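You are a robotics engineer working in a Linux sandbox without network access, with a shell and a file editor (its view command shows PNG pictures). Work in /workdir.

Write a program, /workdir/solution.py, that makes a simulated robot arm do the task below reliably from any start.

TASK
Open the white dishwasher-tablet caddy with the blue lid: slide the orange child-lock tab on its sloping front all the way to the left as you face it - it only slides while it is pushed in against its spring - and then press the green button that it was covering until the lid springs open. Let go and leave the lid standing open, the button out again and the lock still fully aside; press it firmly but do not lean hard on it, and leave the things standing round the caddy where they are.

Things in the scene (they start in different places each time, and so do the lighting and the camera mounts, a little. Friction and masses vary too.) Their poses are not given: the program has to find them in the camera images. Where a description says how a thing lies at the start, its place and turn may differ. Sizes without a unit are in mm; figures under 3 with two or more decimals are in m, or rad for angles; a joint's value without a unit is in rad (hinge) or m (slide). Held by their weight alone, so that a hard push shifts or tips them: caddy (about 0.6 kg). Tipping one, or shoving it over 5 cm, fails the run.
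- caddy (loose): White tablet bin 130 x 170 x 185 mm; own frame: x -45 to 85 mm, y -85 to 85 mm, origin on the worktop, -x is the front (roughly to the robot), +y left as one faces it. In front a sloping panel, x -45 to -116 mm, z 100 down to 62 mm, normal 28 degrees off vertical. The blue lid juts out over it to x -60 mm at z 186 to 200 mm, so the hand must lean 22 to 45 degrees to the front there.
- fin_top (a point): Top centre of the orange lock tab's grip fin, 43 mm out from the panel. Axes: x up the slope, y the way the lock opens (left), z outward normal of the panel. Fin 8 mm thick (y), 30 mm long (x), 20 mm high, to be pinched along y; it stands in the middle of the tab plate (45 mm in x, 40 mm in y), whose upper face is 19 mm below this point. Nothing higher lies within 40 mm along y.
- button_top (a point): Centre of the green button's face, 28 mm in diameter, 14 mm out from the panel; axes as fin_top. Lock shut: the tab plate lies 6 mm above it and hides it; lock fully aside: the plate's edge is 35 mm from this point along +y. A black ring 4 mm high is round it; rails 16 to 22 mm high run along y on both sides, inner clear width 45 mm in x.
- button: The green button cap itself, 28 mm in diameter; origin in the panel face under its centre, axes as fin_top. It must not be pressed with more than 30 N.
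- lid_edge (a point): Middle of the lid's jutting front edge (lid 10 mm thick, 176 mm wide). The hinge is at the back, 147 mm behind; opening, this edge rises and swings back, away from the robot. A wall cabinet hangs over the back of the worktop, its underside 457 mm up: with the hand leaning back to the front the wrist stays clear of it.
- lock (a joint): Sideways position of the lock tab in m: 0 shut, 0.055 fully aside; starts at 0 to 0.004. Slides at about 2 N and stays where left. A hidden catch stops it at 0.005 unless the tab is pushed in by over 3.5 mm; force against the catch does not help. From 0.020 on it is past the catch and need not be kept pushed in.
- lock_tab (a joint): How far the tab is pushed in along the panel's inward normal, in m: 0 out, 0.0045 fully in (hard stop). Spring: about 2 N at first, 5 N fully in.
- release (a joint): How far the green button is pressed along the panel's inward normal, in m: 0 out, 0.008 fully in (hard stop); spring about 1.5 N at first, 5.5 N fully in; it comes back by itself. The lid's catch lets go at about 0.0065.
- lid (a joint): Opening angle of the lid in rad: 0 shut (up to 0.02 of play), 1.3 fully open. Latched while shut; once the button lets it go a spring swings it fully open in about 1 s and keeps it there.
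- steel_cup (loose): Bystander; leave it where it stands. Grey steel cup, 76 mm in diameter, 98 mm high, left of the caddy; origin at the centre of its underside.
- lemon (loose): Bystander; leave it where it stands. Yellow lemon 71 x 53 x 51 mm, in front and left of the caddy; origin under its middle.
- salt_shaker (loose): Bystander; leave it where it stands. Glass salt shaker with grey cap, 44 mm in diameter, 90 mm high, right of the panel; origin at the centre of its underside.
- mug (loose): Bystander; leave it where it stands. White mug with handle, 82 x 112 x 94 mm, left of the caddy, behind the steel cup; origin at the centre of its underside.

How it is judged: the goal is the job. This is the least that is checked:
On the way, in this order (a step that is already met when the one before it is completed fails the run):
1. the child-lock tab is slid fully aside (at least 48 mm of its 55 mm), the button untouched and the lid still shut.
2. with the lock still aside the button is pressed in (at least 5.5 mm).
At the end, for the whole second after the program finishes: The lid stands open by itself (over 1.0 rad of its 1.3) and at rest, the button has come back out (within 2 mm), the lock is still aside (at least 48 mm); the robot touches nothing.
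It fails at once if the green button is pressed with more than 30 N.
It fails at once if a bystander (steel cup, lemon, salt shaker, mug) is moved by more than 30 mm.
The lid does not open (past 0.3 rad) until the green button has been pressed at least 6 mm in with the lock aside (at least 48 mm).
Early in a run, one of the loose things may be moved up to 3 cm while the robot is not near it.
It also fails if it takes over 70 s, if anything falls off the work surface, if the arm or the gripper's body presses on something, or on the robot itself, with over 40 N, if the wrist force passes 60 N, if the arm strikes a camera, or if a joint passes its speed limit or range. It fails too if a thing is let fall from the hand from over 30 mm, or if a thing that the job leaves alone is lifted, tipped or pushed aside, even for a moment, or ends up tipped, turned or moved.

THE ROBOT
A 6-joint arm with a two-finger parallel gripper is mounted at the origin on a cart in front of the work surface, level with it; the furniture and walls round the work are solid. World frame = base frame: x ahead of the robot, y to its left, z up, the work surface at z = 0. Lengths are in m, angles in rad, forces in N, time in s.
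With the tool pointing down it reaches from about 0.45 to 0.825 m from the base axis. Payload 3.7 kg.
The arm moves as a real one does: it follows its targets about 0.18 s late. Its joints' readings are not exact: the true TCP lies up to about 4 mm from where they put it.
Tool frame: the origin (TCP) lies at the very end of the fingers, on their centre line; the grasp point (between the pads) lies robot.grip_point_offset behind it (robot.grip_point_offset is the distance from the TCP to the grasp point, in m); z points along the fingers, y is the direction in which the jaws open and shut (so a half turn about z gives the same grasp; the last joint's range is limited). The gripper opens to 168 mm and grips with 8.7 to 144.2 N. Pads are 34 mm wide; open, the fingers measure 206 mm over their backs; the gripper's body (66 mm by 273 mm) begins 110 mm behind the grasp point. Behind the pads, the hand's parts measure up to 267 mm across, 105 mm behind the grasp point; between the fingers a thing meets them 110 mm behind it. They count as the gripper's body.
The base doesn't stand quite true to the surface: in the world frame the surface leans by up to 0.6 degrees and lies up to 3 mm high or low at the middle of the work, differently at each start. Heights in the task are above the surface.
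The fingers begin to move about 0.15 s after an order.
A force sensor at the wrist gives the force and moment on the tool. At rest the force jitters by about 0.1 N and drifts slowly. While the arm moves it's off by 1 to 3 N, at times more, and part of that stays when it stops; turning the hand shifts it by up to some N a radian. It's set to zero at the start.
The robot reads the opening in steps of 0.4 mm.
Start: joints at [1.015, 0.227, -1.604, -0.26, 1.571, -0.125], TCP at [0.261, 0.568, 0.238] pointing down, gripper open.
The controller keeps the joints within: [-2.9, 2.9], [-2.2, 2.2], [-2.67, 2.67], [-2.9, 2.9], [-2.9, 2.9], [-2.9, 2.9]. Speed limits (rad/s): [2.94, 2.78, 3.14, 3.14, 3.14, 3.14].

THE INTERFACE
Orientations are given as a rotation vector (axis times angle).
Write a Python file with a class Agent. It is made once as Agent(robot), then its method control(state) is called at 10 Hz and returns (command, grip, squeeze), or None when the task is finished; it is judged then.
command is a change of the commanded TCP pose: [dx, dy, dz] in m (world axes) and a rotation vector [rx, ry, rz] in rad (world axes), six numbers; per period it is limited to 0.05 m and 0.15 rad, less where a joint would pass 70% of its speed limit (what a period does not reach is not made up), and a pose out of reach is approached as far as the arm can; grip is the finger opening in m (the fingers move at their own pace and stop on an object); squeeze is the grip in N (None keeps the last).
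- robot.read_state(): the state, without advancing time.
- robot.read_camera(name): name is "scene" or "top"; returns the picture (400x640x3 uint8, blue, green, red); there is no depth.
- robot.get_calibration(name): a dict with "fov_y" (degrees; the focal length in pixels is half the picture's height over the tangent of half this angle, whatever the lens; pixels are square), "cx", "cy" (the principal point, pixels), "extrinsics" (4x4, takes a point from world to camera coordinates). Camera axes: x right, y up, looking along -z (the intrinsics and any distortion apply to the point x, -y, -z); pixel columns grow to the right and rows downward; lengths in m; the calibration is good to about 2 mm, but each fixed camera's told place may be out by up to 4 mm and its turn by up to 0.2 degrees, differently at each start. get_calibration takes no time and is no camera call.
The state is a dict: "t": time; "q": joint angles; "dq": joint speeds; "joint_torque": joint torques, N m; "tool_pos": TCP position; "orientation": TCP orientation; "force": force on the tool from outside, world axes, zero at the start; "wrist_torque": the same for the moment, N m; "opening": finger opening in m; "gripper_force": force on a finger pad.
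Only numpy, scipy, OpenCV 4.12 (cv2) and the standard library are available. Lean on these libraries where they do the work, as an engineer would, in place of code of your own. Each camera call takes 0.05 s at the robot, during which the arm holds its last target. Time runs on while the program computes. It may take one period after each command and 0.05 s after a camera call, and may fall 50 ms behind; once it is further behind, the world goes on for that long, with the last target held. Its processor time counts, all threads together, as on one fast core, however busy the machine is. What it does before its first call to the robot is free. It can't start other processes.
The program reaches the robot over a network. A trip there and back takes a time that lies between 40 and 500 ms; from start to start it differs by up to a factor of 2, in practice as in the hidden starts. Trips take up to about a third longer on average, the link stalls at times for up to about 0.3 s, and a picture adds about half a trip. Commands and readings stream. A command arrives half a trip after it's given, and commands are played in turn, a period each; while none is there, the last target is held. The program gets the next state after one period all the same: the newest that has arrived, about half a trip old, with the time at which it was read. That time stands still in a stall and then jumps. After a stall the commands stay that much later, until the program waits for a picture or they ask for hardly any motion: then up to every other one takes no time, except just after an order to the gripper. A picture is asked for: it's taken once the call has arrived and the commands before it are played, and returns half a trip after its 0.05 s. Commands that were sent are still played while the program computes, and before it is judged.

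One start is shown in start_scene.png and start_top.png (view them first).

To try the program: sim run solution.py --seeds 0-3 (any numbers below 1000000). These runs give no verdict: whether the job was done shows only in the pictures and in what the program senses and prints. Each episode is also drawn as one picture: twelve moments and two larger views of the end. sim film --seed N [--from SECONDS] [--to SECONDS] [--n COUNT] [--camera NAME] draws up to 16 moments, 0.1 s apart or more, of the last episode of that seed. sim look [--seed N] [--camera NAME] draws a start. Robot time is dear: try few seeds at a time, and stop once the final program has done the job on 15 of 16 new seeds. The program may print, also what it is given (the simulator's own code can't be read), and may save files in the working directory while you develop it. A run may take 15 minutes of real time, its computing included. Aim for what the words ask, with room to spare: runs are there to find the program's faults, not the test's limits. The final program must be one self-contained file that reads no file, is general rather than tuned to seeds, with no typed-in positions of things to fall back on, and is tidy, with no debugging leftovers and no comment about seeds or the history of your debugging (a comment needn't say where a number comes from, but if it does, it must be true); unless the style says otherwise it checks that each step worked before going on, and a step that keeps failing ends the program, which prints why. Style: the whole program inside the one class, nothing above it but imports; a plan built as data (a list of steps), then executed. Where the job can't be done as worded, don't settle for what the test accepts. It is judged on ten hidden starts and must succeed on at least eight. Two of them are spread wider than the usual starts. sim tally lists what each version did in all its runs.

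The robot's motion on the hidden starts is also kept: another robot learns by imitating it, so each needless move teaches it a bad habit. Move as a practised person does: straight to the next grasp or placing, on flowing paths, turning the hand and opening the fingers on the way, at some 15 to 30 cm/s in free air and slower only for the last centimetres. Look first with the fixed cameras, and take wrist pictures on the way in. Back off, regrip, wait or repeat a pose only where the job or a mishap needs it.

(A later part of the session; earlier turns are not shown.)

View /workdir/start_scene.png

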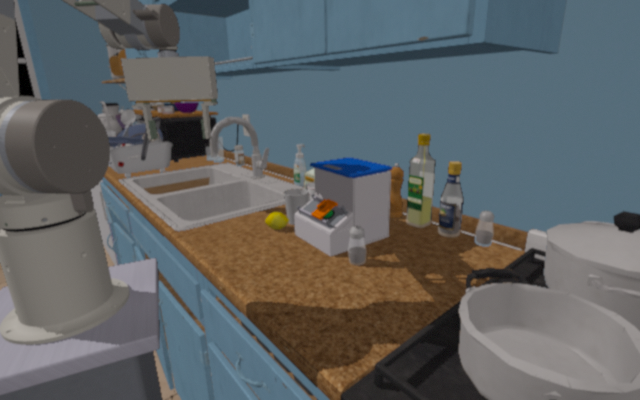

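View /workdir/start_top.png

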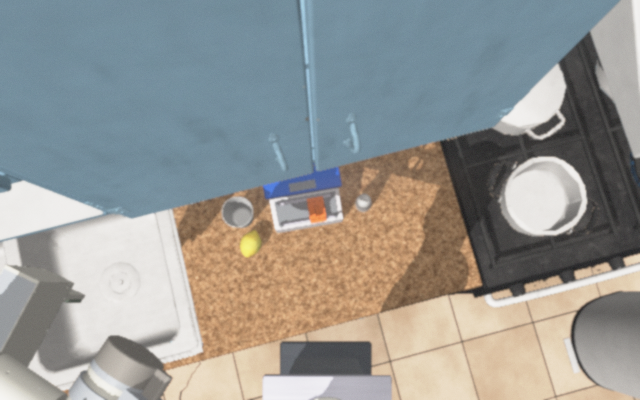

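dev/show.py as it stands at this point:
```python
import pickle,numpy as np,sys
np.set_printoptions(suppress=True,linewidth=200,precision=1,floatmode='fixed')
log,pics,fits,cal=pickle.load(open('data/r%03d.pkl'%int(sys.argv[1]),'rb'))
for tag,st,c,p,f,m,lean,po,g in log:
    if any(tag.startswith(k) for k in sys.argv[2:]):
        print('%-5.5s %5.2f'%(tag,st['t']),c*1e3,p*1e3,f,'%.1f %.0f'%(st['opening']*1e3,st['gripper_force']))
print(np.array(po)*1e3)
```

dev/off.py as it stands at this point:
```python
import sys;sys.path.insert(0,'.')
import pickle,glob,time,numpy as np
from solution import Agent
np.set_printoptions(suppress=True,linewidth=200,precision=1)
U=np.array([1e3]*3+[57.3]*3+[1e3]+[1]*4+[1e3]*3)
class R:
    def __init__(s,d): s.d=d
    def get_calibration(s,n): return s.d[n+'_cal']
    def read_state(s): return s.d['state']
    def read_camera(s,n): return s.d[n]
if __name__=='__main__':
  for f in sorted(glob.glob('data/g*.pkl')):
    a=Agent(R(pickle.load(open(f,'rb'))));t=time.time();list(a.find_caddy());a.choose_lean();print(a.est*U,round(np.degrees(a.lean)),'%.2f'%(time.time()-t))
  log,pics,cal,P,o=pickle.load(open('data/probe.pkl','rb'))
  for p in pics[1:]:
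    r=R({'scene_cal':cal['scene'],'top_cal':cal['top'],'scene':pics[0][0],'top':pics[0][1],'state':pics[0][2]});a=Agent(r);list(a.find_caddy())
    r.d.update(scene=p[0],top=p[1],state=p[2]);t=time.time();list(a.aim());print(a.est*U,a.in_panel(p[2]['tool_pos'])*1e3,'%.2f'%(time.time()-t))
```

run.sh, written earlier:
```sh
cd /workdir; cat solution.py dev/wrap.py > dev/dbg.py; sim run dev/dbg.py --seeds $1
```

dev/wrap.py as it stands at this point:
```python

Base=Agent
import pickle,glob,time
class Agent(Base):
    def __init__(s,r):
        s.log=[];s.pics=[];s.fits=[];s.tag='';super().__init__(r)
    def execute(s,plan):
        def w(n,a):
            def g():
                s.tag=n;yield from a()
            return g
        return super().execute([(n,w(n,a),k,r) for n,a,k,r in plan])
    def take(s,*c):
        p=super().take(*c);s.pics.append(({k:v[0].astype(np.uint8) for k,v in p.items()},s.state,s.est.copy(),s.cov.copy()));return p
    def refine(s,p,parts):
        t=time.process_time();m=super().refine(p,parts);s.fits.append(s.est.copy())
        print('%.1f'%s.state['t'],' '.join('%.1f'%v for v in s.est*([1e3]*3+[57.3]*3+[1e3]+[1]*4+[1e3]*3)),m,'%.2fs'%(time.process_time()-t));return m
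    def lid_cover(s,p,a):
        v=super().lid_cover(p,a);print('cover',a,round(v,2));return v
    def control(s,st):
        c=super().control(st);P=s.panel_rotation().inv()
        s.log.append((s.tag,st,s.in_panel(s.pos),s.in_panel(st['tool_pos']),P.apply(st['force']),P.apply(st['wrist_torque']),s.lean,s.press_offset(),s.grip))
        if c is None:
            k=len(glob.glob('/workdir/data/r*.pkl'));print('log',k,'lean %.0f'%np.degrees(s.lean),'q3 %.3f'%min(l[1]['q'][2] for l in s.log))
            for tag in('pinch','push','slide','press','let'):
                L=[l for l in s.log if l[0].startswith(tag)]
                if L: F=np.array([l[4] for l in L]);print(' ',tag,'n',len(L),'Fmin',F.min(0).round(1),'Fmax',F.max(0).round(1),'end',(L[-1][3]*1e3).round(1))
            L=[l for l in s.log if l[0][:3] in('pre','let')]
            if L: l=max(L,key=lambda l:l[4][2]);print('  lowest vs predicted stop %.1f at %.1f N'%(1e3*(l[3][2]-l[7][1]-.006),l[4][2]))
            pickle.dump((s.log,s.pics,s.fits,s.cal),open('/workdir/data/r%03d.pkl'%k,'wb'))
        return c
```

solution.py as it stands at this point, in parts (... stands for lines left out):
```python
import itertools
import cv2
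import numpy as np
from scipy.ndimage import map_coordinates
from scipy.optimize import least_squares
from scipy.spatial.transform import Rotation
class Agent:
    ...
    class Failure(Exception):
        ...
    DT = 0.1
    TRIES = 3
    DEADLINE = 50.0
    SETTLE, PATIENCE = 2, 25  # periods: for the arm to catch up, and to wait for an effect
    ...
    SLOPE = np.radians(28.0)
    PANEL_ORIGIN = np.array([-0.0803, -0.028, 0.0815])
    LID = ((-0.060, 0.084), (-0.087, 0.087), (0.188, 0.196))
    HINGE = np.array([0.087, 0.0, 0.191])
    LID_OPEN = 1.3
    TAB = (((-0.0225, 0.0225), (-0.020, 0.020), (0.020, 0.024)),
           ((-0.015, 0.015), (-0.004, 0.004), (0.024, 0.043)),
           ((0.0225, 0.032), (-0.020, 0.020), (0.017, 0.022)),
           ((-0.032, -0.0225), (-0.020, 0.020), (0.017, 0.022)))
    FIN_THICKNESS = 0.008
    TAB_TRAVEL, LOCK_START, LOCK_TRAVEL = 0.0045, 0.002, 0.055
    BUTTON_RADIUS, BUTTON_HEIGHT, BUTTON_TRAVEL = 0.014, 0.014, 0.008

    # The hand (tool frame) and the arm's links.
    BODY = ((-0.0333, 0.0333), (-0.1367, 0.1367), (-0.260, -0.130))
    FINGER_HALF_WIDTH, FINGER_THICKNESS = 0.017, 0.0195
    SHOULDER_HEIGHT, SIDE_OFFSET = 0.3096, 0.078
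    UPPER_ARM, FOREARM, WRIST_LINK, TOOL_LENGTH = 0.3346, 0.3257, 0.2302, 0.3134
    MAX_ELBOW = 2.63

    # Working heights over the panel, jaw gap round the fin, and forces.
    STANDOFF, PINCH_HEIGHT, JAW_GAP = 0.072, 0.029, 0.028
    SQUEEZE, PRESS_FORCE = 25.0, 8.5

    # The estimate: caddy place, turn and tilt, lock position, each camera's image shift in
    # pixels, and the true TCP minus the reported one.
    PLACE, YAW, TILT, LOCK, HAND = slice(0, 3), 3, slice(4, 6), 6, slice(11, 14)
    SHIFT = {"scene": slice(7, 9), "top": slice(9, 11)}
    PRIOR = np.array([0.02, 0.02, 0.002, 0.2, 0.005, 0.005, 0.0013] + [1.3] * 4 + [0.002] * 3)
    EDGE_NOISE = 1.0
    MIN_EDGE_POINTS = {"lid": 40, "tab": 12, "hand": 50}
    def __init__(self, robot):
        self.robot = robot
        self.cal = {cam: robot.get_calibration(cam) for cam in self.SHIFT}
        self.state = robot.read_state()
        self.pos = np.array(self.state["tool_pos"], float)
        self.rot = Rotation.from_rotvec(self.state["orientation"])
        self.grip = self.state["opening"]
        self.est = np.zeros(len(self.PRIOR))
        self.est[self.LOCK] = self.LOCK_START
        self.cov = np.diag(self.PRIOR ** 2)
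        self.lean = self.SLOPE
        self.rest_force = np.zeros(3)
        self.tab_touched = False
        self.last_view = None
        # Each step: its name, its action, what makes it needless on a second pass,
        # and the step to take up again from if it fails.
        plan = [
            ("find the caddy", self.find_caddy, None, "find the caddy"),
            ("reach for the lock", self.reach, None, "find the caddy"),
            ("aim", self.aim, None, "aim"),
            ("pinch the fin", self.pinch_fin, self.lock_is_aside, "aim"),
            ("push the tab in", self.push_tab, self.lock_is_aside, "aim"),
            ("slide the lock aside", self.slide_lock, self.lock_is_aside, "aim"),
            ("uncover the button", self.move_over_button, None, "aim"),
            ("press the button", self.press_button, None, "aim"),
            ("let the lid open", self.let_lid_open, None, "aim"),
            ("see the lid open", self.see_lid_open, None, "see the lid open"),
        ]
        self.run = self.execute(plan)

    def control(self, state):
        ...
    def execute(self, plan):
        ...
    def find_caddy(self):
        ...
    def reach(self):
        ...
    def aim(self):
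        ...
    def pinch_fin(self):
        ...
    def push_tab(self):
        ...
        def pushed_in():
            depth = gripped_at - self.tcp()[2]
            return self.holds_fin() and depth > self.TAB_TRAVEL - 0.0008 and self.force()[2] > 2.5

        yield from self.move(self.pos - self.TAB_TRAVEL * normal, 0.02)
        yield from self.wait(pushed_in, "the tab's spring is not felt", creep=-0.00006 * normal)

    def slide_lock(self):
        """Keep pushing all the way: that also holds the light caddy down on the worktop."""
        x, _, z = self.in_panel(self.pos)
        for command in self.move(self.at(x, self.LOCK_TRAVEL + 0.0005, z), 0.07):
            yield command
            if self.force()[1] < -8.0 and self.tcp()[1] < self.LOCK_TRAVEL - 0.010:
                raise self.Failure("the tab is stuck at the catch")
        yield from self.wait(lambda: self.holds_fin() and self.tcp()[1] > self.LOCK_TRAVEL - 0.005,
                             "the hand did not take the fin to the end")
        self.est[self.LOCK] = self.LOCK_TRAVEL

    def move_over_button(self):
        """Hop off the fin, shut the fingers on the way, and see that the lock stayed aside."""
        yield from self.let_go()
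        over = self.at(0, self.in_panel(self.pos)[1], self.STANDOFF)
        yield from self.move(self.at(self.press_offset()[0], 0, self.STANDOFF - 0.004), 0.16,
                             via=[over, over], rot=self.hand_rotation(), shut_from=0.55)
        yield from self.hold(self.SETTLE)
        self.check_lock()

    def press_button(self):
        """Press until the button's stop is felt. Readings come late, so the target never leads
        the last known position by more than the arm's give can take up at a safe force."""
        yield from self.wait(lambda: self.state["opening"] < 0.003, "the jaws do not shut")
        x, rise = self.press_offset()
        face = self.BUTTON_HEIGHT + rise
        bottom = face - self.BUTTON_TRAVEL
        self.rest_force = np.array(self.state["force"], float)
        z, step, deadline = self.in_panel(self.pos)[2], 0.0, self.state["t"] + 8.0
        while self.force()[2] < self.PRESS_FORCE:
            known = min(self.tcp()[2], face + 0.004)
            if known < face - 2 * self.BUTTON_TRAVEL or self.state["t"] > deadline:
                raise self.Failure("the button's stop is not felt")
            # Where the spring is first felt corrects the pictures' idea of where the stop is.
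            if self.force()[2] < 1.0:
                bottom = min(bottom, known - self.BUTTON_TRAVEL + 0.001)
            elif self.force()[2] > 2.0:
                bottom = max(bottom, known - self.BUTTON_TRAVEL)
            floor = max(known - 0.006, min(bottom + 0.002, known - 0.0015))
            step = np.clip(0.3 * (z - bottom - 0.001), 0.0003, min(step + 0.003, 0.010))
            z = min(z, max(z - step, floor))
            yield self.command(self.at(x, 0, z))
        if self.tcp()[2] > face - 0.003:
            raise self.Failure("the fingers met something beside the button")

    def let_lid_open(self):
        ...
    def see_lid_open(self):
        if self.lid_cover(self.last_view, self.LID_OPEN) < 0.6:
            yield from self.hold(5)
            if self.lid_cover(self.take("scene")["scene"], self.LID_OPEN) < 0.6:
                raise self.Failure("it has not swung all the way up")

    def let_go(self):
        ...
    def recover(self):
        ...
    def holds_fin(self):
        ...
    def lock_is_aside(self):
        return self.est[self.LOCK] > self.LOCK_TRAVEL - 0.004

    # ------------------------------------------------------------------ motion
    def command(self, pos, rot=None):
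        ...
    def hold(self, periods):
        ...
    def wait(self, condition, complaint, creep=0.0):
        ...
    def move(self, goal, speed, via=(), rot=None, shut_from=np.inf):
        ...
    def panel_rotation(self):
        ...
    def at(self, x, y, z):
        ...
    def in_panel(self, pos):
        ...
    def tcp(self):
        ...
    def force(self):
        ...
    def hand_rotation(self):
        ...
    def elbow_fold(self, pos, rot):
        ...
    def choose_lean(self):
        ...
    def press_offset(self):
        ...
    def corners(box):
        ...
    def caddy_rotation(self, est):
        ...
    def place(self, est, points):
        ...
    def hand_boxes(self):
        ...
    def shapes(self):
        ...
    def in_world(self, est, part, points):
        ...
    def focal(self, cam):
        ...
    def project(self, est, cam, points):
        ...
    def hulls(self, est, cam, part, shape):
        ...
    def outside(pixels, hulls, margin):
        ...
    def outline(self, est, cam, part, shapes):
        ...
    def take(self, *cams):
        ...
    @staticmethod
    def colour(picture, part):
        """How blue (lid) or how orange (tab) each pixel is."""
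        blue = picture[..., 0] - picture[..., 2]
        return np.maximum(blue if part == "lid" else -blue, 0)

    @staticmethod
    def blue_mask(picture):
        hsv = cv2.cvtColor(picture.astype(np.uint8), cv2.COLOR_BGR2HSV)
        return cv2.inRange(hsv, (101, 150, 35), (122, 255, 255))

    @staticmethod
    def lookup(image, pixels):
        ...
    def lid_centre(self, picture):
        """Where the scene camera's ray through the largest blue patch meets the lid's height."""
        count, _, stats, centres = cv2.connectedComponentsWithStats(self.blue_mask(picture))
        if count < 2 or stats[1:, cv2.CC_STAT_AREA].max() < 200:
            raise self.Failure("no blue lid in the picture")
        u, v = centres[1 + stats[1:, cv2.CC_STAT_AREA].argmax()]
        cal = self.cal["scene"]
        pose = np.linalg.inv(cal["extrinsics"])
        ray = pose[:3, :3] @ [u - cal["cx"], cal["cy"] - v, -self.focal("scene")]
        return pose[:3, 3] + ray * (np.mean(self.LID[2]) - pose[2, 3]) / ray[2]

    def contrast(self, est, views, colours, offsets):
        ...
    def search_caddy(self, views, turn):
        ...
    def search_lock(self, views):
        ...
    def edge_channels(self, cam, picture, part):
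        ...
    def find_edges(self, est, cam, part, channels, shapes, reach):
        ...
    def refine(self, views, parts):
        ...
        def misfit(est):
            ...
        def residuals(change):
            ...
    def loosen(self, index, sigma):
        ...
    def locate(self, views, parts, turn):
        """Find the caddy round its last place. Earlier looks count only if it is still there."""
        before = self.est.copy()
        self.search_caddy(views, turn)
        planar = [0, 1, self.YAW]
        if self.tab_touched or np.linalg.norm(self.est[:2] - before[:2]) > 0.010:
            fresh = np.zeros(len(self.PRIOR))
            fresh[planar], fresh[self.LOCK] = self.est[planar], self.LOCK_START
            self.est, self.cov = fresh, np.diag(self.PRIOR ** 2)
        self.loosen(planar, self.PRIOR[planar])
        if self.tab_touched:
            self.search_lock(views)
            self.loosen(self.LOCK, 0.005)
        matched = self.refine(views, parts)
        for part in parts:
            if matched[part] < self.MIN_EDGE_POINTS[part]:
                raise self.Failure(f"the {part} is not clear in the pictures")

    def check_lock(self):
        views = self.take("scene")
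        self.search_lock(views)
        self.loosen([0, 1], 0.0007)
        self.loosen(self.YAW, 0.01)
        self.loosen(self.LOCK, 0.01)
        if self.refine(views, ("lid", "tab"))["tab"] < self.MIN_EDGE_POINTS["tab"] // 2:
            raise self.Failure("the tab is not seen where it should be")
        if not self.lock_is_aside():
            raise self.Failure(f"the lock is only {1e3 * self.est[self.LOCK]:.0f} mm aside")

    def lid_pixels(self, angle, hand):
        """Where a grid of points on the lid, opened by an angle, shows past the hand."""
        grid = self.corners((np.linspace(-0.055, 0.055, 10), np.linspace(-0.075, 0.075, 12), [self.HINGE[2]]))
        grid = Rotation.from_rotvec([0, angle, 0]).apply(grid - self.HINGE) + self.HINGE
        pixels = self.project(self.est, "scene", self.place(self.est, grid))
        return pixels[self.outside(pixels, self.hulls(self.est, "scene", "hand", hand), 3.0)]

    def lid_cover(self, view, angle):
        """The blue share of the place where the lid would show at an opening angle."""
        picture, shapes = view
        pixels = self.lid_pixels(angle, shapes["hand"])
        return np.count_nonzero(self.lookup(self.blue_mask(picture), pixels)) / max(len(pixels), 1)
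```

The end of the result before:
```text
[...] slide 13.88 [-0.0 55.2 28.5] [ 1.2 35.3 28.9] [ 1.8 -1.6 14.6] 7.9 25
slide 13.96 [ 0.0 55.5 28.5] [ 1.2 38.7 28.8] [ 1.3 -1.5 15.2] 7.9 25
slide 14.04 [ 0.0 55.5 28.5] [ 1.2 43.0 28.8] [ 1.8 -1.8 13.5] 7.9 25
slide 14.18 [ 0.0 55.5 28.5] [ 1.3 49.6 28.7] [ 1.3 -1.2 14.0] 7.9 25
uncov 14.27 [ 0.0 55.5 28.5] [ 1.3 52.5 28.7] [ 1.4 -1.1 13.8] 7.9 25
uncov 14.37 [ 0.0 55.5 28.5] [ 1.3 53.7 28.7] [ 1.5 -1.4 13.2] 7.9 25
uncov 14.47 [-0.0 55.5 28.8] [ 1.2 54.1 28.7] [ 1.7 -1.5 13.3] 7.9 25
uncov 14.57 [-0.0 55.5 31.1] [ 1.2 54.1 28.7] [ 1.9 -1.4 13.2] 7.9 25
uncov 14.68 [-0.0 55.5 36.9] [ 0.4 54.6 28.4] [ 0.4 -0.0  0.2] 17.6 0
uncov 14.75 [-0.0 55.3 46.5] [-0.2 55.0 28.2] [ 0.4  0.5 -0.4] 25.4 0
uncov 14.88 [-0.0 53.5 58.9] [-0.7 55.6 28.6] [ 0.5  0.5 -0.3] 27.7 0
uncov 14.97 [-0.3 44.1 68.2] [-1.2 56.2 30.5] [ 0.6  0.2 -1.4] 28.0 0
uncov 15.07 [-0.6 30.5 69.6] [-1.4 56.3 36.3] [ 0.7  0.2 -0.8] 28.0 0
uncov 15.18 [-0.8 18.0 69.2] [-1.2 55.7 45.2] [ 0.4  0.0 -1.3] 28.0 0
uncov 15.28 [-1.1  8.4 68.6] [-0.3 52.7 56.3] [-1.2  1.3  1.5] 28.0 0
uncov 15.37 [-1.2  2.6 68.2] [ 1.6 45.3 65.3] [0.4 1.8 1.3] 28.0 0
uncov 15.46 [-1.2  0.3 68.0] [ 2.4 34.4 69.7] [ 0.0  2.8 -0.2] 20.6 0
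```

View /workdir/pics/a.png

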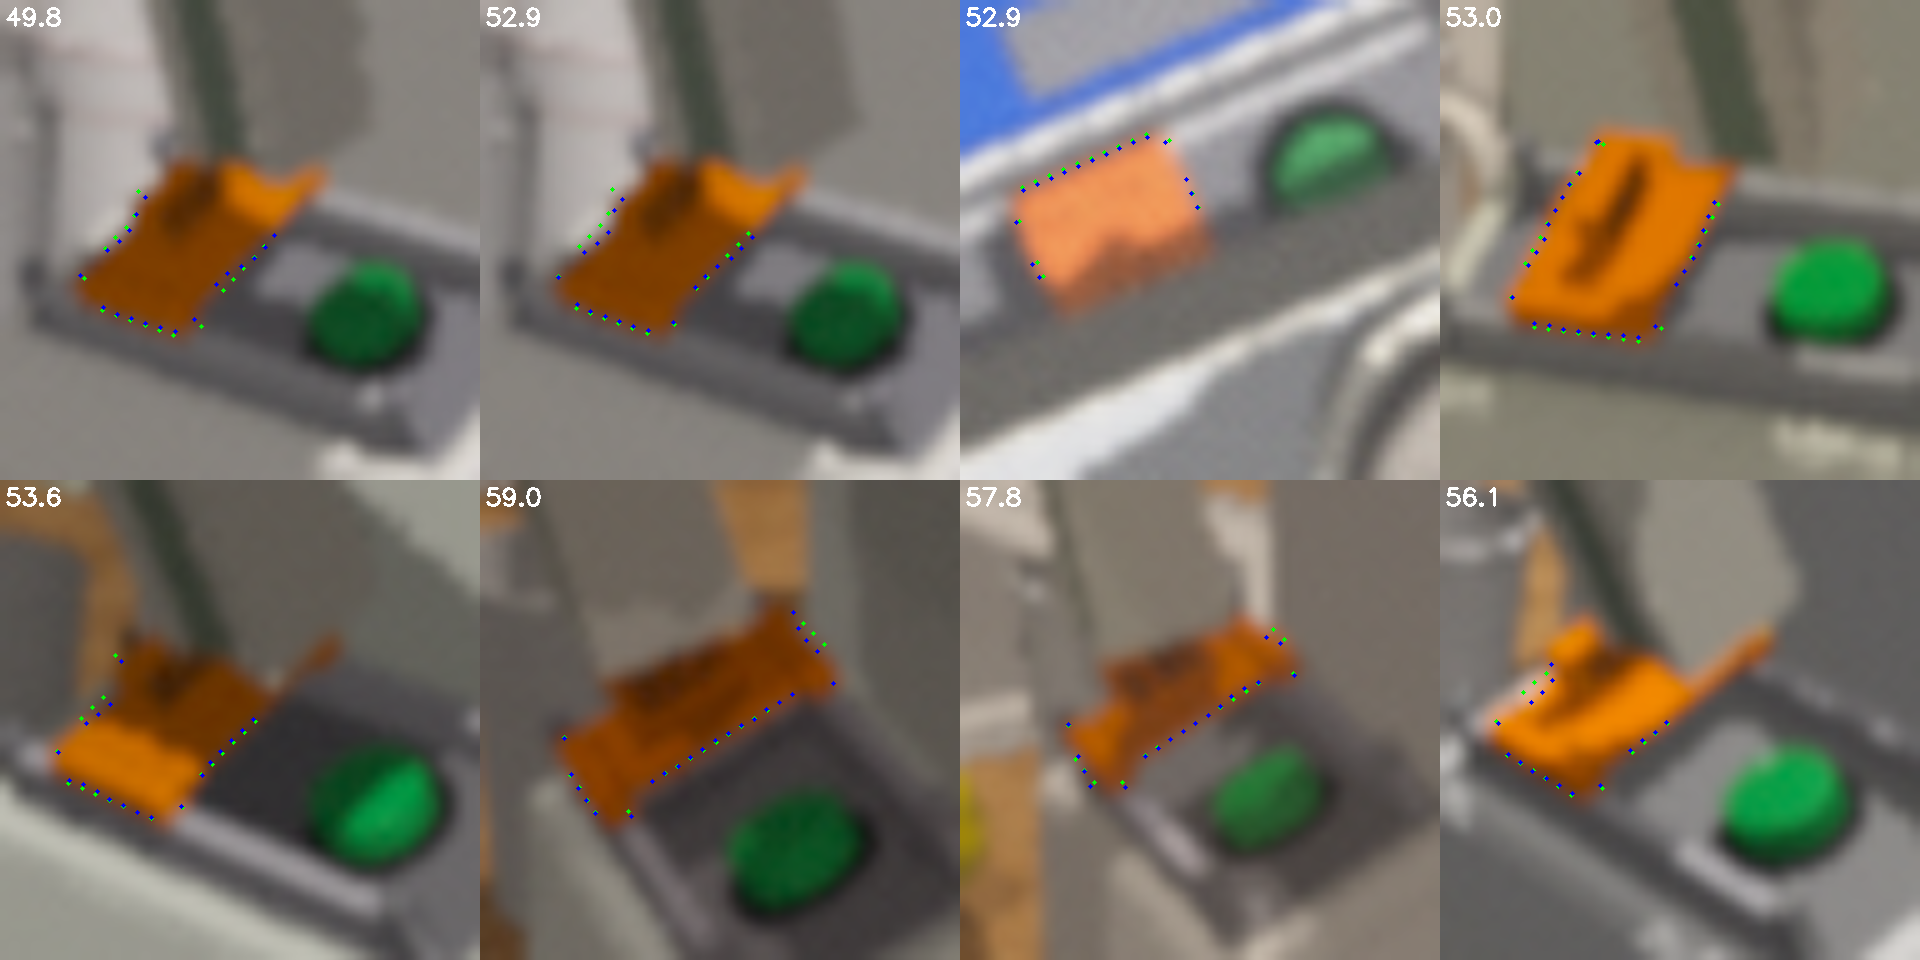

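```bash
cd /workdir; python3 - <<'E'
s=open('solution.py').read()
a=s.index("    def slide_lock");b=s.index("    def press_button")
s=s[:a]+'''    def slide_lock(self):
        """Slide on to the end stop. Pushing all the way also holds the light caddy down."""
        x, _, z = self.in_panel(self.pos)
        for command in self.move(self.at(x, self.LOCK_TRAVEL + self.SIDE_GIVE, z), 0.07):
            yield command
            if self.force()[1] < -8.0 and self.tcp()[1] < self.LOCK_TRAVEL - 0.010:
                raise self.Failure("the tab is stuck at the catch")
        yield from self.wait(lambda: self.holds_fin() and self.tcp()[1] > self.LOCK_TRAVEL - 0.004,
                             "the hand did not take the fin to the end")

    def move_over_button(self):
        """Hop off the fin and shut the fingers on the way."""
        yield from self.let_go()
        over = self.at(0, self.in_panel(self.pos)[1], self.STANDOFF)
        yield from self.move(self.at(self.press_offset()[0], 0, self.STANDOFF - 0.004), 0.16,
                             via=[over, over], rot=self.hand_rotation(), shut_from=0.55)
        yield from self.hold(self.SETTLE)

    def see_lock_aside(self):
        views = self.take("scene")
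        self.est[self.LOCK] = self.LOCK_TRAVEL
        self.search_lock(views)
        self.loosen([0, 1, self.YAW, self.LOCK], np.array([0.001, 0.001, 0.01, 0.01]))
        if self.refine(views, ("lid", "tab"))["tab"] < self.MIN_EDGE_POINTS["tab"] // 2:
            raise self.Failure("the tab is not where it should be")
        if not self.lock_is_aside():
            raise self.Failure(f"it has only come {1e3 * self.est[self.LOCK]:.0f} mm")
        yield from ()

'''+s[b:]
a=s.index("    def check_lock");b=s.index("    def lid_pixels")
s=s[:a]+s[b:]
s=s.replace('''            ("uncover the button", self.move_over_button, None, "aim"),
''','''            ("move over the button", self.move_over_button, None, "aim"),
            ("see the lock aside", self.see_lock_aside, self.lock_is_aside, "aim"),
''').replace("> self.LOCK_TRAVEL - 0.004\n\n","> self.LOCK_TRAVEL - 0.005\n\n")
s=s.replace("    MAX_ELBOW = 2.63\n","    MAX_ELBOW = 2.63\n    SIDE_GIVE = 0.0035  # allowance for the arm yielding sideways under the lock's drag\n")
s=s.replace('''        if self.tab_touched:
            self.search_lock(views)''','''        if self.tab_touched:
            self.est[self.LOCK] = before[self.LOCK]
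            self.search_lock(views)''')
open('solution.py','w').write(s)
w=open('dev/wrap.py').read()
w=w.replace("            L=[l for l in s.log if l[0][:3]","            print('  y:Fy',' '.join('%.1f:%.1f'%(l[3][1]*1e3,l[4][1]) for l in [l for l in s.log if l[0][:4] in('slid','move') and l[1]['gripper_force']>5][-10:]))\n            L=[l for l in s.log if l[0][:3]").replace("('pinch','push','slide','press','let')","('slide',)")
open('dev/wrap.py','w').write(w)
E
sh dev/run.sh 30-33 | grep -v drawn
```

```text
seed 30: ran (15.9 s, 0.28 s of it while the program computed)
  peaks (forces smoothed over 0.04 s; joint_speed as a share of its limit): {'wrist_N': 16.85, 'joint_speed': 0.33}
  printed:
    0.5 556.0 103.3 -0.6 24.4 -0.5 0.1 1.5 1.1 -0.0 0.6 1.8 0.0 0.0 0.0 {'lid': 221, 'tab': 78} 0.05s
    4.2 556.2 105.6 -1.9 24.3 -0.6 0.1 1.5 1.3 -0.3 1.8 1.9 0.5 1.6 1.1 {'lid': 170, 'tab': 46, 'hand': 199} 0.07s
    9.8 556.6 106.3 -1.8 24.4 -0.7 0.1 54.5 1.2 -0.3 1.8 2.0 0.7 1.7 1.1 {'lid': 56, 'tab': 20} 0.02s
    cover 0.0 0.0
    cover 1.3 0.98
    The lid stands open and the lock is aside.
    log 16 lean 14 q3 -2.628
      slide n 16 Fmin [ 0.3 -2.3  8.9] Fmax [ 4.   2.4 16.6] end [ 1.2 49.9 28.4]
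      y:Fy 19.5:-1.4 26.8:-2.3 32.1:-1.0 39.9:-1.5 45.1:-1.5 49.9:-1.3 53.6:-0.5 55.8:-1.0 56.4:-4.3 56.7:-4.0
      lowest vs predicted stop -2.9 at 15.7 N
seed 31: ran (15.54 s, 0.29 s of it while the program computed)
  peaks (forces smoothed over 0.04 s; joint_speed as a share of its limit): {'wrist_N': 16.61, 'joint_speed': 0.43}
  printed:
    0.4 620.1 -90.2 1.1 4.0 0.3 0.0 3.5 -0.5 -1.0 0.1 -0.3 0.0 0.0 0.0 {'lid': 221, 'tab': 81} 0.05s
    4.5 615.8 -90.6 0.2 4.0 0.3 0.1 3.6 0.4 -1.6 -0.0 -2.0 0.5 1.4 2.7 {'lid': 193, 'tab': 44, 'hand': 179} 0.07s
    10.2 617.1 -91.1 0.1 4.2 0.3 0.1 56.2 0.4 -1.7 -0.0 -2.0 0.6 1.4 2.6 {'lid': 77, 'tab': 22} 0.03s
    cover 0.0 0.0
    cover 1.3 0.9
    The lid stands open and the lock is aside.
    log 15 lean 22 q3 -2.597
      slide n 15 Fmin [ 0.9 -3.   9.4] Fmax [ 2.6 -0.1 17. ] end [ 1.3 50.6 25.8]
      y:Fy 19.1:-2.8 26.8:-2.6 33.6:-2.3 40.3:-2.5 46.2:-2.1 50.6:-1.9 54.1:-1.8 56.0:-4.4 56.7:-5.0 56.9:-5.1
      lowest vs predicted stop -0.5 at 15.3 N
seed 32: ran (16.41 s, 0.3 s of it while the program computed)
  peaks (forces smoothed over 0.04 s; joint_speed as a share of its limit): {'wrist_N': 23.77, 'joint_speed': 0.29}
  printed:
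    0.5 534.6 8.5 2.1 20.4 -0.0 0.1 2.4 0.7 1.0 -0.6 0.2 0.0 0.0 0.0 {'lid': 303, 'tab': 83} 0.06s
    4.5 533.0 7.1 2.9 20.4 -0.1 0.1 2.5 0.9 1.2 -1.1 -0.4 -0.1 4.8 2.4 {'lid': 260, 'tab': 50, 'hand': 193} 0.07s
    10.1 533.4 7.2 2.9 20.6 -0.1 0.2 56.6 0.9 1.2 -1.1 -0.3 0.0 4.9 2.5 {'lid': 70, 'tab': 18} 0.03s
    cover 0.0 0.0
    cover 1.3 1.0
    The lid stands open and the lock is aside.
    log 17 lean 10 q3 -2.632
      slide n 15 Fmin [ 0.1 -2.4  5.3] Fmax [ 6.2  2.1 20.4] end [ 0.4 47.6 29.8]
      y:Fy 15.4:-2.0 21.3:-2.2 28.1:-1.6 35.0:-1.2 42.0:-1.1 47.6:-0.4 51.9:-0.7 54.4:-1.1 54.4:-1.1 56.5:-4.9
      lowest vs predicted stop -3.4 at 23.8 N
seed 33: ran (17.43 s, 0.3 s of it while the program computed)
  peaks (forces smoothed over 0.04 s; joint_speed as a share of its limit): {'wrist_N': 15.16, 'joint_speed': 0.35}
  printed:
    0.5 546.3 -66.0 0.8 -17.2 0.3 0.2 1.9 0.8 0.5 -0.4 0.6 0.0 0.0 0.0 {'lid': 279, 'tab': 71} 0.05s
    4.6 543.2 -66.3 0.7 -17.2 0.3 0.4 1.9 1.8 0.2 -0.6 -0.6 -0.6 0.7 3.8 {'lid': 279, 'tab': 44, 'hand': 199} 0.07s
    10.4 543.6 -66.0 0.7 -17.3 0.4 0.4 54.8 1.8 0.2 -0.5 -0.6 -0.6 0.8 3.8 {'lid': 111, 'tab': 23} 0.03s
    cover 0.0 0.0
    cover 1.3 0.54
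    cover 1.3 0.61
    The lid stands open and the lock is aside.
    log 18 lean 10 q3 -2.628
      slide n 16 Fmin [ 1.9 -2.8  4.4] Fmax [ 4.5  0.5 14.2] end [ 0.7 46.9 29.5]
      y:Fy 19.7:-2.0 24.3:-2.2 32.1:-2.6 37.3:-1.9 43.3:-1.1 46.9:-1.6 52.6:-0.5 55.3:-1.2 56.8:-2.7 57.4:-3.1
      lowest vs predicted stop -2.2 at 15.2 N
4 run
```

```bash
cd /workdir; python3 dev/show.py 17 press let | tail -40; python3 - <<'E'
import sys;sys.path.insert(0,'.');sys.path.insert(0,'dev')
from off import *
import cv2
ims=[]
for k in(18,10,15):
    log,pics,fits,cal=pickle.load(open('data/r%03d.pkl'%k,'rb'));p,st,e,_=pics[-1]
    a=Agent(R({'scene_cal':cal['scene'],'top_cal':cal['top'],'state':st}));a.est=e;px=a.lid_pixels(1.3,a.hand_boxes());c=px.mean(0).astype(int)-40
    cr=lambda im:cv2.resize(im[c[1]:c[1]+80,c[0]:c[0]+80],None,fx=6,fy=6,interpolation=cv2.INTER_NEAREST)
    im=cr(p['scene']);m=cr(cv2.cvtColor(a.blue_mask(p['scene']),8))
    for u in px:
        for x in(im,m):cv2.circle(x,tuple(((u-c+.5)*6).astype(int).tolist()),1,(0,0,255),-1)
    ims.append(np.vstack([im,m]))
cv2.imwrite('pics/a.png',np.hstack(ims))
E
```

View /workdir/pics/a.png

```text
press 10.85 [-1.6  0.0 18.8] [ 0.0 -1.0 50.7] [-0.4 -0.9  0.5] 0.4 0
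press 10.96 [-1.6 -0.0 17.1] [-0.9 -0.5 40.3] [-0.1  0.7 -0.5] 0.4 0
press 11.05 [-1.6 -0.0 17.1] [-1.7  0.0 32.4] [ 0.7  0.7 -0.6] 0.4 0
press 11.14 [-1.6 -0.0 17.1] [-2.1  0.3 26.4] [-0.2 -0.3 -0.2] 0.4 0
press 11.26 [-1.6  0.0 15.6] [-2.1  0.2 21.5] [-0.4 -0.2  0.3] 0.4 0
press 11.36 [-1.6 -0.0 14.5] [-1.8  0.1 19.0] [-1.0  0.4  0.4] 0.4 0
press 11.46 [-1.6  0.0 13.7] [-1.7  0.1 17.6] [-0.9  0.6  0.2] 0.4 0
press 11.56 [-1.6 -0.0 12.9] [-1.2 -0.2 17.1] [-0.1  0.3  0.1] 0.4 0
press 11.66 [-1.6 -0.0 12.4] [-1.2 -0.2 16.2] [0.1 0.4 2.1] 0.4 1
press 11.75 [-1.6  0.0 12.1] [-1.4 -0.2 15.1] [ 1.7 -1.1  3.1] 0.4 2
press 11.83 [-1.6  0.0 12.1] [-1.5 -0.1 14.3] [ 3.3 -2.3  3.8] 0.4 2
press 11.95 [-1.6  0.0 11.8] [-1.5 -0.1 13.3] [ 3.3 -2.5  3.8] 0.4 2
press 12.07 [-1.6 -0.0 11.5] [-1.5 -0.1 12.6] [ 3.7 -2.5  4.3] 0.4 3
press 12.16 [-1.6 -0.0 11.2] [-1.5 -0.1 12.3] [ 4.0 -2.5  4.7] 0.4 3
press 12.26 [-1.6  0.0 10.9] [-1.4 -0.1 12.1] [ 3.4 -2.2  5.0] 0.4 3
press 12.35 [-1.6 -0.0 10.6] [-1.4 -0.1 11.9] [ 3.2 -2.3  5.0] 0.4 3
press 12.46 [-1.6 -0.0 10.3] [-1.4 -0.1 11.6] [ 3.4 -1.8  5.1] 0.4 3
press 12.56 [-1.6  0.0 10.0] [-1.4 -0.1 11.3] [ 3.2 -1.7  5.2] 0.4 3
press 12.66 [-1.6 -0.0  9.7] [-1.4 -0.1 11.0] [ 3.3 -1.9  5.0] 0.4 3
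press 12.75 [-1.6 -0.0  9.4] [-1.4 -0.1 10.8] [ 3.6 -1.5  5.3] 0.4 3
press 12.87 [-1.6  0.0  9.1] [-1.4 -0.1 10.4] [ 3.6 -1.8  5.5] 0.4 3
press 12.96 [-1.6 -0.0  8.8] [-1.4 -0.1 10.2] [ 3.7 -1.5  5.3] 0.4 3
press 13.07 [-1.6 -0.0  8.5] [-1.4 -0.2  9.8] [ 3.7 -1.8  5.5] 0.4 3
press 13.16 [-1.6  0.0  8.2] [-1.4 -0.1  9.6] [ 4.1 -2.1  4.8] 0.4 3
press 13.25 [-1.6  0.0  7.9] [-1.4 -0.1  9.3] [ 3.8 -2.0  4.8] 0.4 3
press 13.36 [-1.6 -0.0  7.6] [-1.4 -0.1  9.0] [ 3.7 -1.8  4.9] 0.4 3
press 13.46 [-1.6  0.0  7.3] [-1.4 -0.1  8.7] [ 3.7 -1.6  5.6] 0.4 3
press 13.56 [-1.6  0.0  7.0] [-1.4 -0.2  8.4] [ 2.9 -0.7  8.4] 0.4 4
let t 13.64 [-1.6  0.0  7.5] [-1.4 -0.2  8.2] [ 1.9  1.2 13.3] 0.4 7
let t 13.77 [-1.6 -0.0 11.4] [-1.2 -0.3  8.0] [ 0.8  3.1 20.1] 0.4 10
let t 13.86 [-1.6 -0.0 20.4] [-0.9 -0.4  7.8] [ 1.3  3.2 22.2] 0.4 11
let t 13.96 [-1.6  0.0 32.9] [-0.8 -0.5  7.7] [ 1.9  3.5 23.8] 0.4 12
let t 14.05 [-1.6  0.0 46.1] [-0.9 -0.4  7.9] [ 6.6 -4.5  9.3] 0.4 6
let t 14.14 [-1.6 -0.0 58.6] [-1.7  0.3  9.7] [ 4.8 -1.7  3.6] 0.4 3
let t 14.26 [-1.6 -0.0 67.6] [-2.6  0.9 17.0] [ 1.2 -0.4  0.2] 0.4 0
let t 14.36 [-1.6  0.0 71.5] [-3.4  1.1 27.5] [-0.9  0.3 -0.8] 0.4 0
let t 14.46 [-1.6  0.0 72.0] [-3.0  0.8 40.3] [-1.0  0.2 -0.1] 0.4 0
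let t 14.56 [-1.6  0.0 72.0] [-2.4  0.5 52.8] [ 0.2 -0.2  0.3] 0.4 0
let t 14.64 [-1.6  0.0 72.0] [-1.5 -0.0 61.6] [-0.4  0.2  0.7] 0.4 0
[-1.6  5.1]
```

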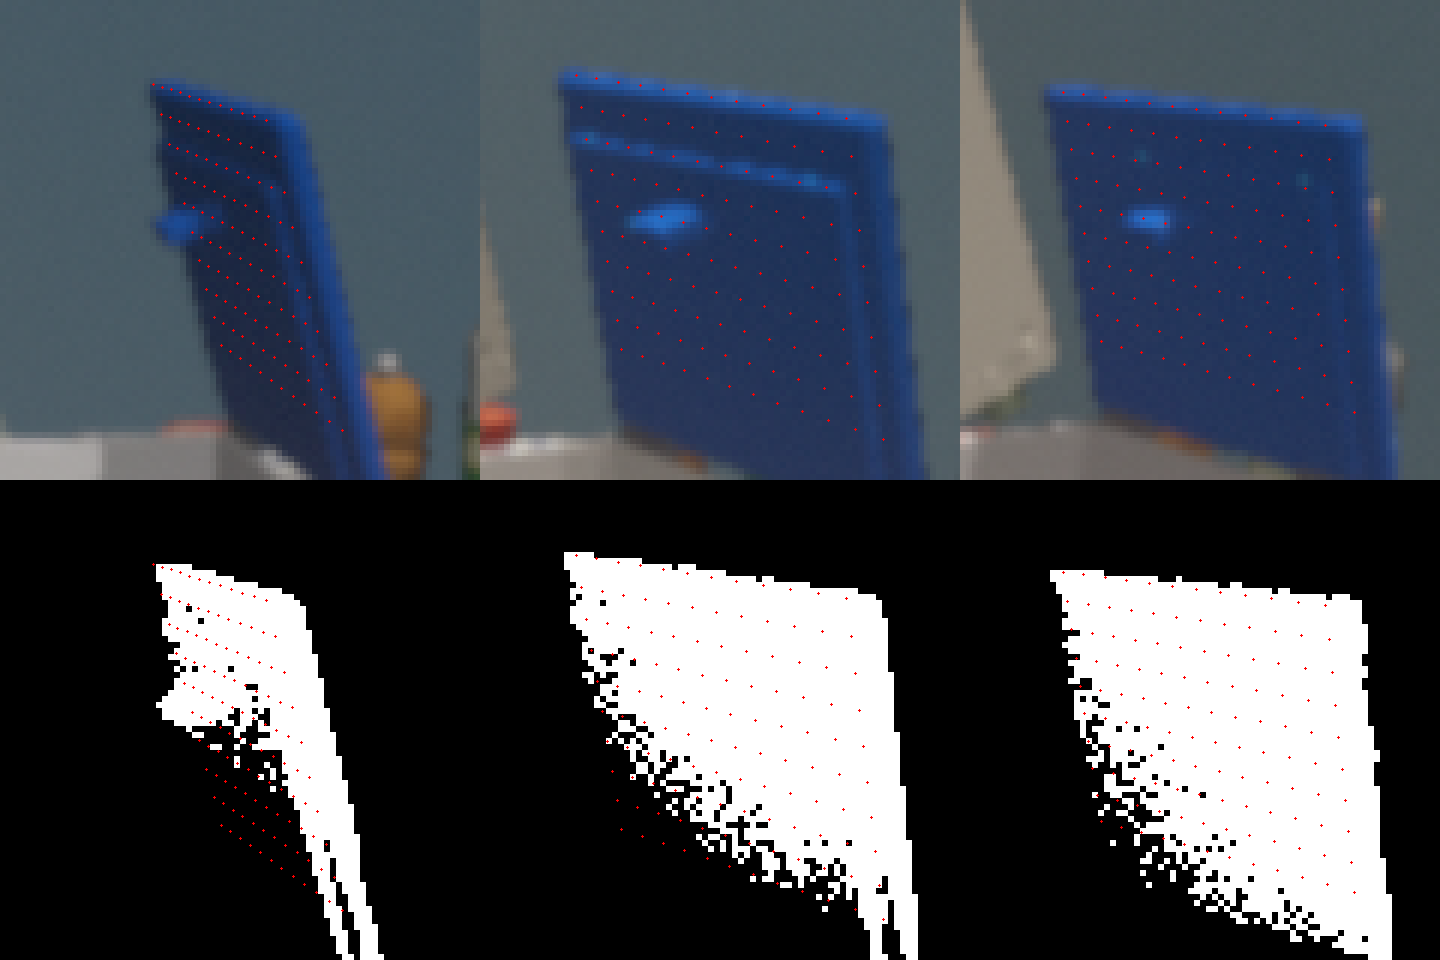

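```bash
cd /workdir; python3 - <<'E'
s=open('solution.py').read()
s=s.replace("min(bottom, known - self.BUTTON_TRAVEL + 0.001)","min(bottom, known - self.BUTTON_TRAVEL)").replace("max(bottom, known - self.BUTTON_TRAVEL)","max(bottom, known - self.BUTTON_TRAVEL + 0.001)")
s=s.replace("min(bottom + 0.002, known - 0.0015)","min(bottom + 0.0008, known - 0.0013)").replace("np.clip(0.3 * (z - bottom - 0.001), 0.0003,","np.clip(0.3 * (z - bottom), 0.00015,").replace("PRESS_FORCE = 25.0, 8.5","PRESS_FORCE = 25.0, 8.0")
s=s.replace("def blue_mask(picture):","def blue_mask(picture, saturation):").replace("(101, 150, 35), (122, 255, 255)","(102, saturation, 25), (125, 255, 255)").replace("WithStats(self.blue_mask(picture))","WithStats(self.blue_mask(picture, 150))").replace("self.lookup(self.blue_mask(picture), pixels)","self.lookup(self.blue_mask(picture, 105), pixels)").replace("self.LID_OPEN) < 0.6","self.LID_OPEN) < 0.5")
open('solution.py','w').write(s)
E
python3 - <<'E'
import sys;sys.path.insert(0,'.');sys.path.insert(0,'dev')
from off import *
for k in range(19):
    log,pics,fits,cal=pickle.load(open('data/r%03d.pkl'%k,'rb'));o=[]
    for i in(2,-1):
        p,st,e,_=pics[i];a=Agent(R({'scene_cal':cal['scene'],'top_cal':cal['top'],'state':st}));a.est=e;v=a.shapes()
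        o+=[round(a.lid_cover((p['scene'],v),t),2) for t in(0,1.3)]
    print(k,'shut',o[:2],'end',o[2:])
E
sh dev/run.sh 32-37 | grep -v "drawn\|{'lid': [0-9]*, 'tab': [0-9]*, \|peaks.*xx"; python3 dev/show.py 19 press let
```

```text
0 shut [np.float64(0.92), np.float64(0.0)] end [np.float64(0.0), np.float64(1.0)]
1 shut [np.float64(0.91), np.float64(0.0)] end [np.float64(0.0), np.float64(1.0)]
2 shut [np.float64(0.96), np.float64(0.0)] end [np.float64(0.0), np.float64(0.98)]
3 shut [np.float64(0.95), np.float64(0.0)] end [np.float64(0.0), np.float64(0.0)]
4 shut [np.float64(0.96), np.float64(0.0)] end [np.float64(0.0), np.float64(1.0)]
5 shut [np.float64(0.95), np.float64(0.0)] end [np.float64(0.0), np.float64(0.97)]
6 shut [np.float64(0.91), np.float64(0.0)] end [np.float64(0.0), np.float64(1.0)]
7 shut [np.float64(0.98), np.float64(0.0)] end [np.float64(0.0), np.float64(1.0)]
8 shut [np.float64(0.99), np.float64(0.0)] end [np.float64(0.0), np.float64(1.0)]
9 shut [np.float64(0.92), np.float64(0.0)] end [np.float64(0.0), np.float64(1.0)]
10 shut [np.float64(0.93), np.float64(0.0)] end [np.float64(0.0), np.float64(1.0)]
11 shut [np.float64(0.93), np.float64(0.0)] end [np.float64(0.0), np.float64(1.0)]
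12 shut [np.float64(0.92), np.float64(0.0)] end [np.float64(0.0), np.float64(1.0)]
13 shut [np.float64(0.94), np.float64(0.0)] end [np.float64(0.93), np.float64(0.0)]
14 shut [np.float64(0.93), np.float64(0.0)] end [np.float64(0.0), np.float64(1.0)]
15 shut [np.float64(0.94), np.float64(0.0)] end [np.float64(0.0), np.float64(1.0)]
16 shut [np.float64(0.92), np.float64(0.0)] end [np.float64(0.0), np.float64(1.0)]
17 shut [np.float64(0.95), np.float64(0.0)] end [np.float64(0.0), np.float64(1.0)]
18 shut [np.float64(0.95), np.float64(0.0)] end [np.float64(0.0), np.float64(1.0)]
seed 32: ran (16.22 s, 0.3 s of it while the program computed)
  peaks (forces smoothed over 0.04 s; joint_speed as a share of its limit): {'wrist_N': 20.39, 'joint_speed': 0.29}
  printed:
    0.5 534.6 8.5 2.1 20.4 -0.0 0.1 2.4 0.7 1.0 -0.6 0.2 0.0 0.0 0.0 {'lid': 303, 'tab': 83} 0.05s
    10.1 533.4 7.2 2.9 20.6 -0.1 0.2 56.6 0.9 1.2 -1.1 -0.3 0.0 4.9 2.5 {'lid': 70, 'tab': 18} 0.02s
    cover 0.0 0.0
    cover 1.3 1.0
    The lid stands open and the lock is aside.
    log 19 lean 10 q3 -2.632
      slide n 15 Fmin [ 0.1 -2.4  5.3] Fmax [ 6.2  2.1 20.4] end [ 0.4 47.6 29.8]
      y:Fy 15.4:-2.0 21.3:-2.2 28.1:-1.6 35.0:-1.2 42.0:-1.1 47.6:-0.4 51.9:-0.7 54.4:-1.1 54.4:-1.1 56.5:-4.9
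      lowest vs predicted stop -3.0 at 16.9 N
seed 33: ran (17.11 s, 0.3 s of it while the program computed)
  peaks (forces smoothed over 0.04 s; joint_speed as a share of its limit): {'wrist_N': 14.75, 'joint_speed': 0.35}
  printed:
    0.5 546.3 -66.0 0.8 -17.2 0.3 0.2 1.9 0.8 0.5 -0.4 0.6 0.0 0.0 0.0 {'lid': 279, 'tab': 71} 0.05s
    10.4 543.6 -66.0 0.7 -17.3 0.4 0.4 54.8 1.8 0.2 -0.5 -0.6 -0.6 0.8 3.8 {'lid': 111, 'tab': 23} 0.02s
    cover 0.0 0.0
    cover 1.3 0.99
    The lid stands open and the lock is aside.
    log 20 lean 10 q3 -2.628
      slide n 16 Fmin [ 1.9 -2.8  4.4] Fmax [ 4.5  0.5 14.2] end [ 0.7 46.9 29.5]
      y:Fy 19.7:-2.0 24.3:-2.2 32.1:-2.6 37.3:-1.9 43.3:-1.1 46.9:-1.6 52.6:-0.5 55.3:-1.2 56.8:-2.7 57.4:-3.1
      lowest vs predicted stop -2.2 at 13.0 N
seed 34: ran (17.73 s, 0.28 s of it while the program computed)
  peaks (forces smoothed over 0.04 s; joint_speed as a share of its limit): {'wrist_N': 16.81, 'joint_speed': 0.36}
  printed:
    0.5 609.6 56.2 -0.4 17.5 0.1 0.4 1.3 0.5 0.2 0.3 0.6 0.0 0.0 0.0 {'lid': 194, 'tab': 75} 0.05s
    10.7 610.3 60.3 -1.6 17.5 0.2 0.5 58.5 1.0 0.0 2.0 0.7 -1.5 0.8 2.5 {'lid': 67, 'tab': 15} 0.02s
    cover 0.0 0.0
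    cover 1.3 1.0
    The lid stands open and the lock is aside.
    log 22 lean 22 q3 -2.615
      slide n 16 Fmin [ 1.6 -2.5  4.2] Fmax [ 5.7  1.1 17.2] end [ 1.5 48.5 26.2]
      y:Fy 18.4:-2.5 22.5:-2.3 29.4:-0.8 36.8:-0.9 43.3:-1.6 48.5:-1.2 53.0:0.1 55.5:-0.9 56.7:-3.3 57.2:-3.2
      lowest vs predicted stop -2.0 at 12.8 N
seed 35: ran (17.27 s, 0.3 s of it while the program computed)
  peaks (forces smoothed over 0.04 s; joint_speed as a share of its limit): {'wrist_N': 13.47, 'joint_speed': 0.41}
  printed:
    0.5 585.6 -118.8 1.1 22.9 -0.1 0.2 3.2 1.0 0.4 -0.4 1.2 0.0 0.0 0.0 {'lid': 269, 'tab': 98} 0.05s
    10.7 584.5 -117.1 1.2 23.0 -0.1 0.3 56.4 1.8 0.4 -0.0 0.4 -0.3 0.1 3.0 {'lid': 53, 'tab': 29} 0.02s
    cover 0.0 0.0
    cover 1.3 1.0
    The lid stands open and the lock is aside.
    log 21 lean 26 q3 -2.614
      slide n 15 Fmin [ 0.2 -2.2  4.5] Fmax [ 1.9  1.6 13.6] end [ 0.8 47.6 24.8]
      y:Fy 14.9:-2.2 22.6:-1.9 30.0:-1.5 34.6:-0.7 42.6:-1.4 47.6:-0.8 52.2:-1.1 55.1:-1.3 56.4:-3.4 56.9:-3.4
      lowest vs predicted stop -1.2 at 12.6 N
seed 36: ran (16.59 s, 0.28 s of it while the program computed)
  peaks (forces smoothed over 0.04 s; joint_speed as a share of its limit): {'wrist_N': 18.21, 'joint_speed': 0.31}
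  printed:
    0.5 531.9 -29.0 2.1 10.7 -0.1 0.4 3.4 0.9 -1.4 0.9 1.5 0.0 0.0 0.0 {'lid': 304, 'tab': 81} 0.05s
    10.4 532.2 -25.8 1.7 10.8 -0.1 0.6 57.1 1.5 -1.4 2.2 1.5 -0.3 2.4 2.7 {'lid': 83, 'tab': 23} 0.03s
    cover 0.0 0.0
    cover 1.3 1.0
    The lid stands open and the lock is aside.
    log 23 lean 8 q3 -2.594
      slide n 15 Fmin [-0.7 -2.   4.5] Fmax [ 1.4  1.8 11.2] end [ 0.6 46.6 29.9]
      y:Fy 16.4:-2.0 21.6:-1.6 29.5:-1.7 35.7:-1.4 42.2:-1.7 46.6:-1.9 52.5:-0.8 55.6:-0.4 56.8:-2.6 57.4:-2.9
      lowest vs predicted stop -1.5 at 18.4 N
seed 37: ran (16.55 s, 0.28 s of it while the program computed)
  peaks (forces smoothed over 0.04 s; joint_speed as a share of its limit): {'wrist_N': 11.58, 'joint_speed': 0.33}
  printed:
    0.5 541.1 -49.3 0.3 -8.3 -0.1 0.1 2.6 0.3 1.7 0.9 0.0 0.0 0.0 0.0 {'lid': 288, 'tab': 65} 0.04s
    10.0 537.9 -48.2 1.2 -8.5 -0.1 0.2 62.3 1.5 2.0 1.0 -1.2 1.3 3.4 -1.1 {'lid': 113, 'tab': 18} 0.02s
    cover 0.0 0.0
    cover 1.3 1.0
    The lid stands open and the lock is aside.
    log 24 lean 10 q3 -2.622
      slide n 15 Fmin [ 1.  -1.4  4.1] Fmax [ 3.1  1.2 10.4] end [ 0.2 48.6 29.5]
      y:Fy 17.4:-0.4 23.3:-0.6 30.8:-1.4 37.3:-0.5 43.9:-0.5 48.6:-0.6 54.0:0.0 56.1:-1.6 57.5:-2.1 57.9:-2.0
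      lowest vs predicted stop -6.7 at 11.3 N
6 run
press  9.82 [-1.6 -0.0 65.1] [-4.1  4.8 66.6] [-1.0 -0.2  0.0] 0.4 0
press 10.10 [-1.6 -0.0 59.1] [-2.2  1.3 67.9] [-0.5  0.9  0.3] 0.4 0
press 10.36 [-1.6 -0.0 50.1] [-2.3  0.8 67.9] [-0.5  0.7 -0.1] 0.4 0
press 10.46 [-1.6  0.0 40.1] [-2.3  0.7 67.9] [-0.8  0.6 -0.2] 0.4 0
press 10.56 [-1.6 -0.0 31.4] [-1.6 -0.1 67.4] [-0.6 -0.2  0.0] 0.4 0
press 10.66 [-1.6  0.0 25.3] [-0.6 -1.0 64.6] [-1.0 -0.1  0.8] 0.4 0
press 10.75 [-1.6  0.0 21.0] [ 0.3 -1.3 59.3] [ 0.4 -0.7  0.8] 0.4 0
press 10.85 [-1.6  0.0 18.1] [ 0.0 -1.0 50.7] [-0.4 -0.8  0.5] 0.4 0
press 10.96 [-1.6 -0.0 17.1] [-0.8 -0.5 40.2] [-0.0  0.7 -0.5] 0.4 0
press 11.05 [-1.6 -0.0 17.1] [-1.7 -0.0 32.1] [ 0.7  0.7 -0.6] 0.4 0
press 11.14 [-1.6 -0.0 17.1] [-2.1  0.3 25.9] [-0.2 -0.3 -0.2] 0.4 0
press 11.26 [-1.6  0.0 15.3] [-2.2  0.2 20.8] [-0.4 -0.2  0.3] 0.4 0
press 11.36 [-1.6  0.0 13.8] [-1.9  0.1 18.4] [-1.1  0.5  0.3] 0.4 0
press 11.46 [-1.6  0.0 12.5] [-1.7  0.1 17.5] [-0.9  0.6  0.4] 0.4 0
press 11.56 [-1.6 -0.0 11.5] [-1.0 -0.3 17.2] [-0.0  0.2  0.2] 0.4 0
press 11.66 [-1.6  0.0 10.8] [-1.1 -0.3 16.0] [0.6 0.2 2.4] 0.4 1
press 11.75 [-1.6 -0.0 10.3] [-1.2 -0.2 14.6] [ 3.1 -2.0  3.4] 0.4 2
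press 11.83 [-1.6 -0.0 10.0] [-1.4 -0.1 13.4] [ 4.1 -2.4  4.1] 0.4 2
press 11.95 [-1.6 -0.0 10.0] [-1.3 -0.1 12.0] [ 3.7 -2.4  4.6] 0.4 3
press 12.07 [-1.6  0.0  9.8] [-1.3 -0.1 11.1] [ 3.9 -2.3  4.8] 0.4 3
press 12.16 [-1.6  0.0  9.6] [-1.3 -0.1 10.6] [ 4.3 -2.3  5.8] 0.4 3
press 12.26 [-1.6  0.0  9.4] [-1.3 -0.1 10.2] [ 4.0 -2.4  5.9] 0.4 3
press 12.35 [-1.6 -0.0  9.3] [-1.3 -0.2 10.0] [ 3.6 -2.4  5.4] 0.4 3
press 12.46 [-1.6  0.0  9.1] [-1.3 -0.1  9.9] [ 3.7 -1.8  5.4] 0.4 3
press 12.56 [-1.6  0.0  9.0] [-1.3 -0.2  9.7] [ 3.7 -2.0  5.6] 0.4 3
press 12.66 [-1.6 -0.0  8.8] [-1.3 -0.1  9.5] [ 3.7 -2.0  4.9] 0.4 3
press 12.75 [-1.6  0.0  8.7] [-1.3 -0.1  9.4] [ 4.0 -1.9  4.8] 0.4 3
press 12.87 [-1.6  0.0  8.5] [-1.3 -0.1  9.2] [ 4.0 -2.1  4.9] 0.4 3
press 12.96 [-1.6 -0.0  8.4] [-1.3 -0.2  9.1] [ 4.1 -1.7  4.9] 0.4 3
press 13.07 [-1.6  0.0  8.2] [-1.3 -0.2  8.9] [ 4.1 -1.9  5.0] 0.4 3
press 13.16 [-1.6  0.0  8.1] [-1.3 -0.2  8.8] [ 4.3 -1.9  5.2] 0.4 3
press 13.25 [-1.6 -0.0  7.9] [-1.3 -0.2  8.7] [ 4.0 -1.7  5.7] 0.4 3
press 13.36 [-1.6  0.0  7.8] [-1.3 -0.2  8.5] [ 3.7 -1.2  6.7] 0.4 4
let t 13.46 [-1.6 -0.0  8.3] [-1.3 -0.2  8.4] [ 3.5 -0.8  8.4] 0.4 5
let t 13.56 [-1.6 -0.0 12.2] [-1.3 -0.2  8.3] [ 2.7  0.2 10.9] 0.4 6
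let t 13.64 [-1.6  0.0 21.1] [-1.2 -0.2  8.2] [ 2.1  1.4 13.8] 0.4 7
let t 13.77 [-1.6 -0.0 33.5] [-1.2 -0.2  8.1] [ 1.4  2.4 16.9] 0.4 9
let t 13.86 [-1.6  0.0 46.3] [-1.4 -0.1  8.5] [ 5.8 -4.3  6.6] 0.4 4
let t 13.96 [-1.6 -0.0 58.7] [-2.0  0.5 11.0] [ 4.7 -1.3  2.3] 0.4 3
let t 14.05 [-1.6 -0.0 67.6] [-2.6  0.9 17.0] [ 2.2 -1.1 -0.8] 0.4 1
let t 14.14 [-1.6  0.0 71.5] [-3.5  1.1 26.1] [-1.4  0.2 -0.6] 0.4 0
let t 14.26 [-1.6  0.0 72.0] [-3.0  0.8 40.6] [-0.7 -0.2  0.3] 0.4 0
let t 14.36 [-1.6  0.0 72.0] [-2.4  0.5 52.9] [-0.5  0.2  0.5] 0.4 0
let t 14.46 [-1.6  0.0 72.0] [-1.4 -0.1 63.1] [-0.8  0.1  1.1] 0.4 0
[-1.6  5.1]
```

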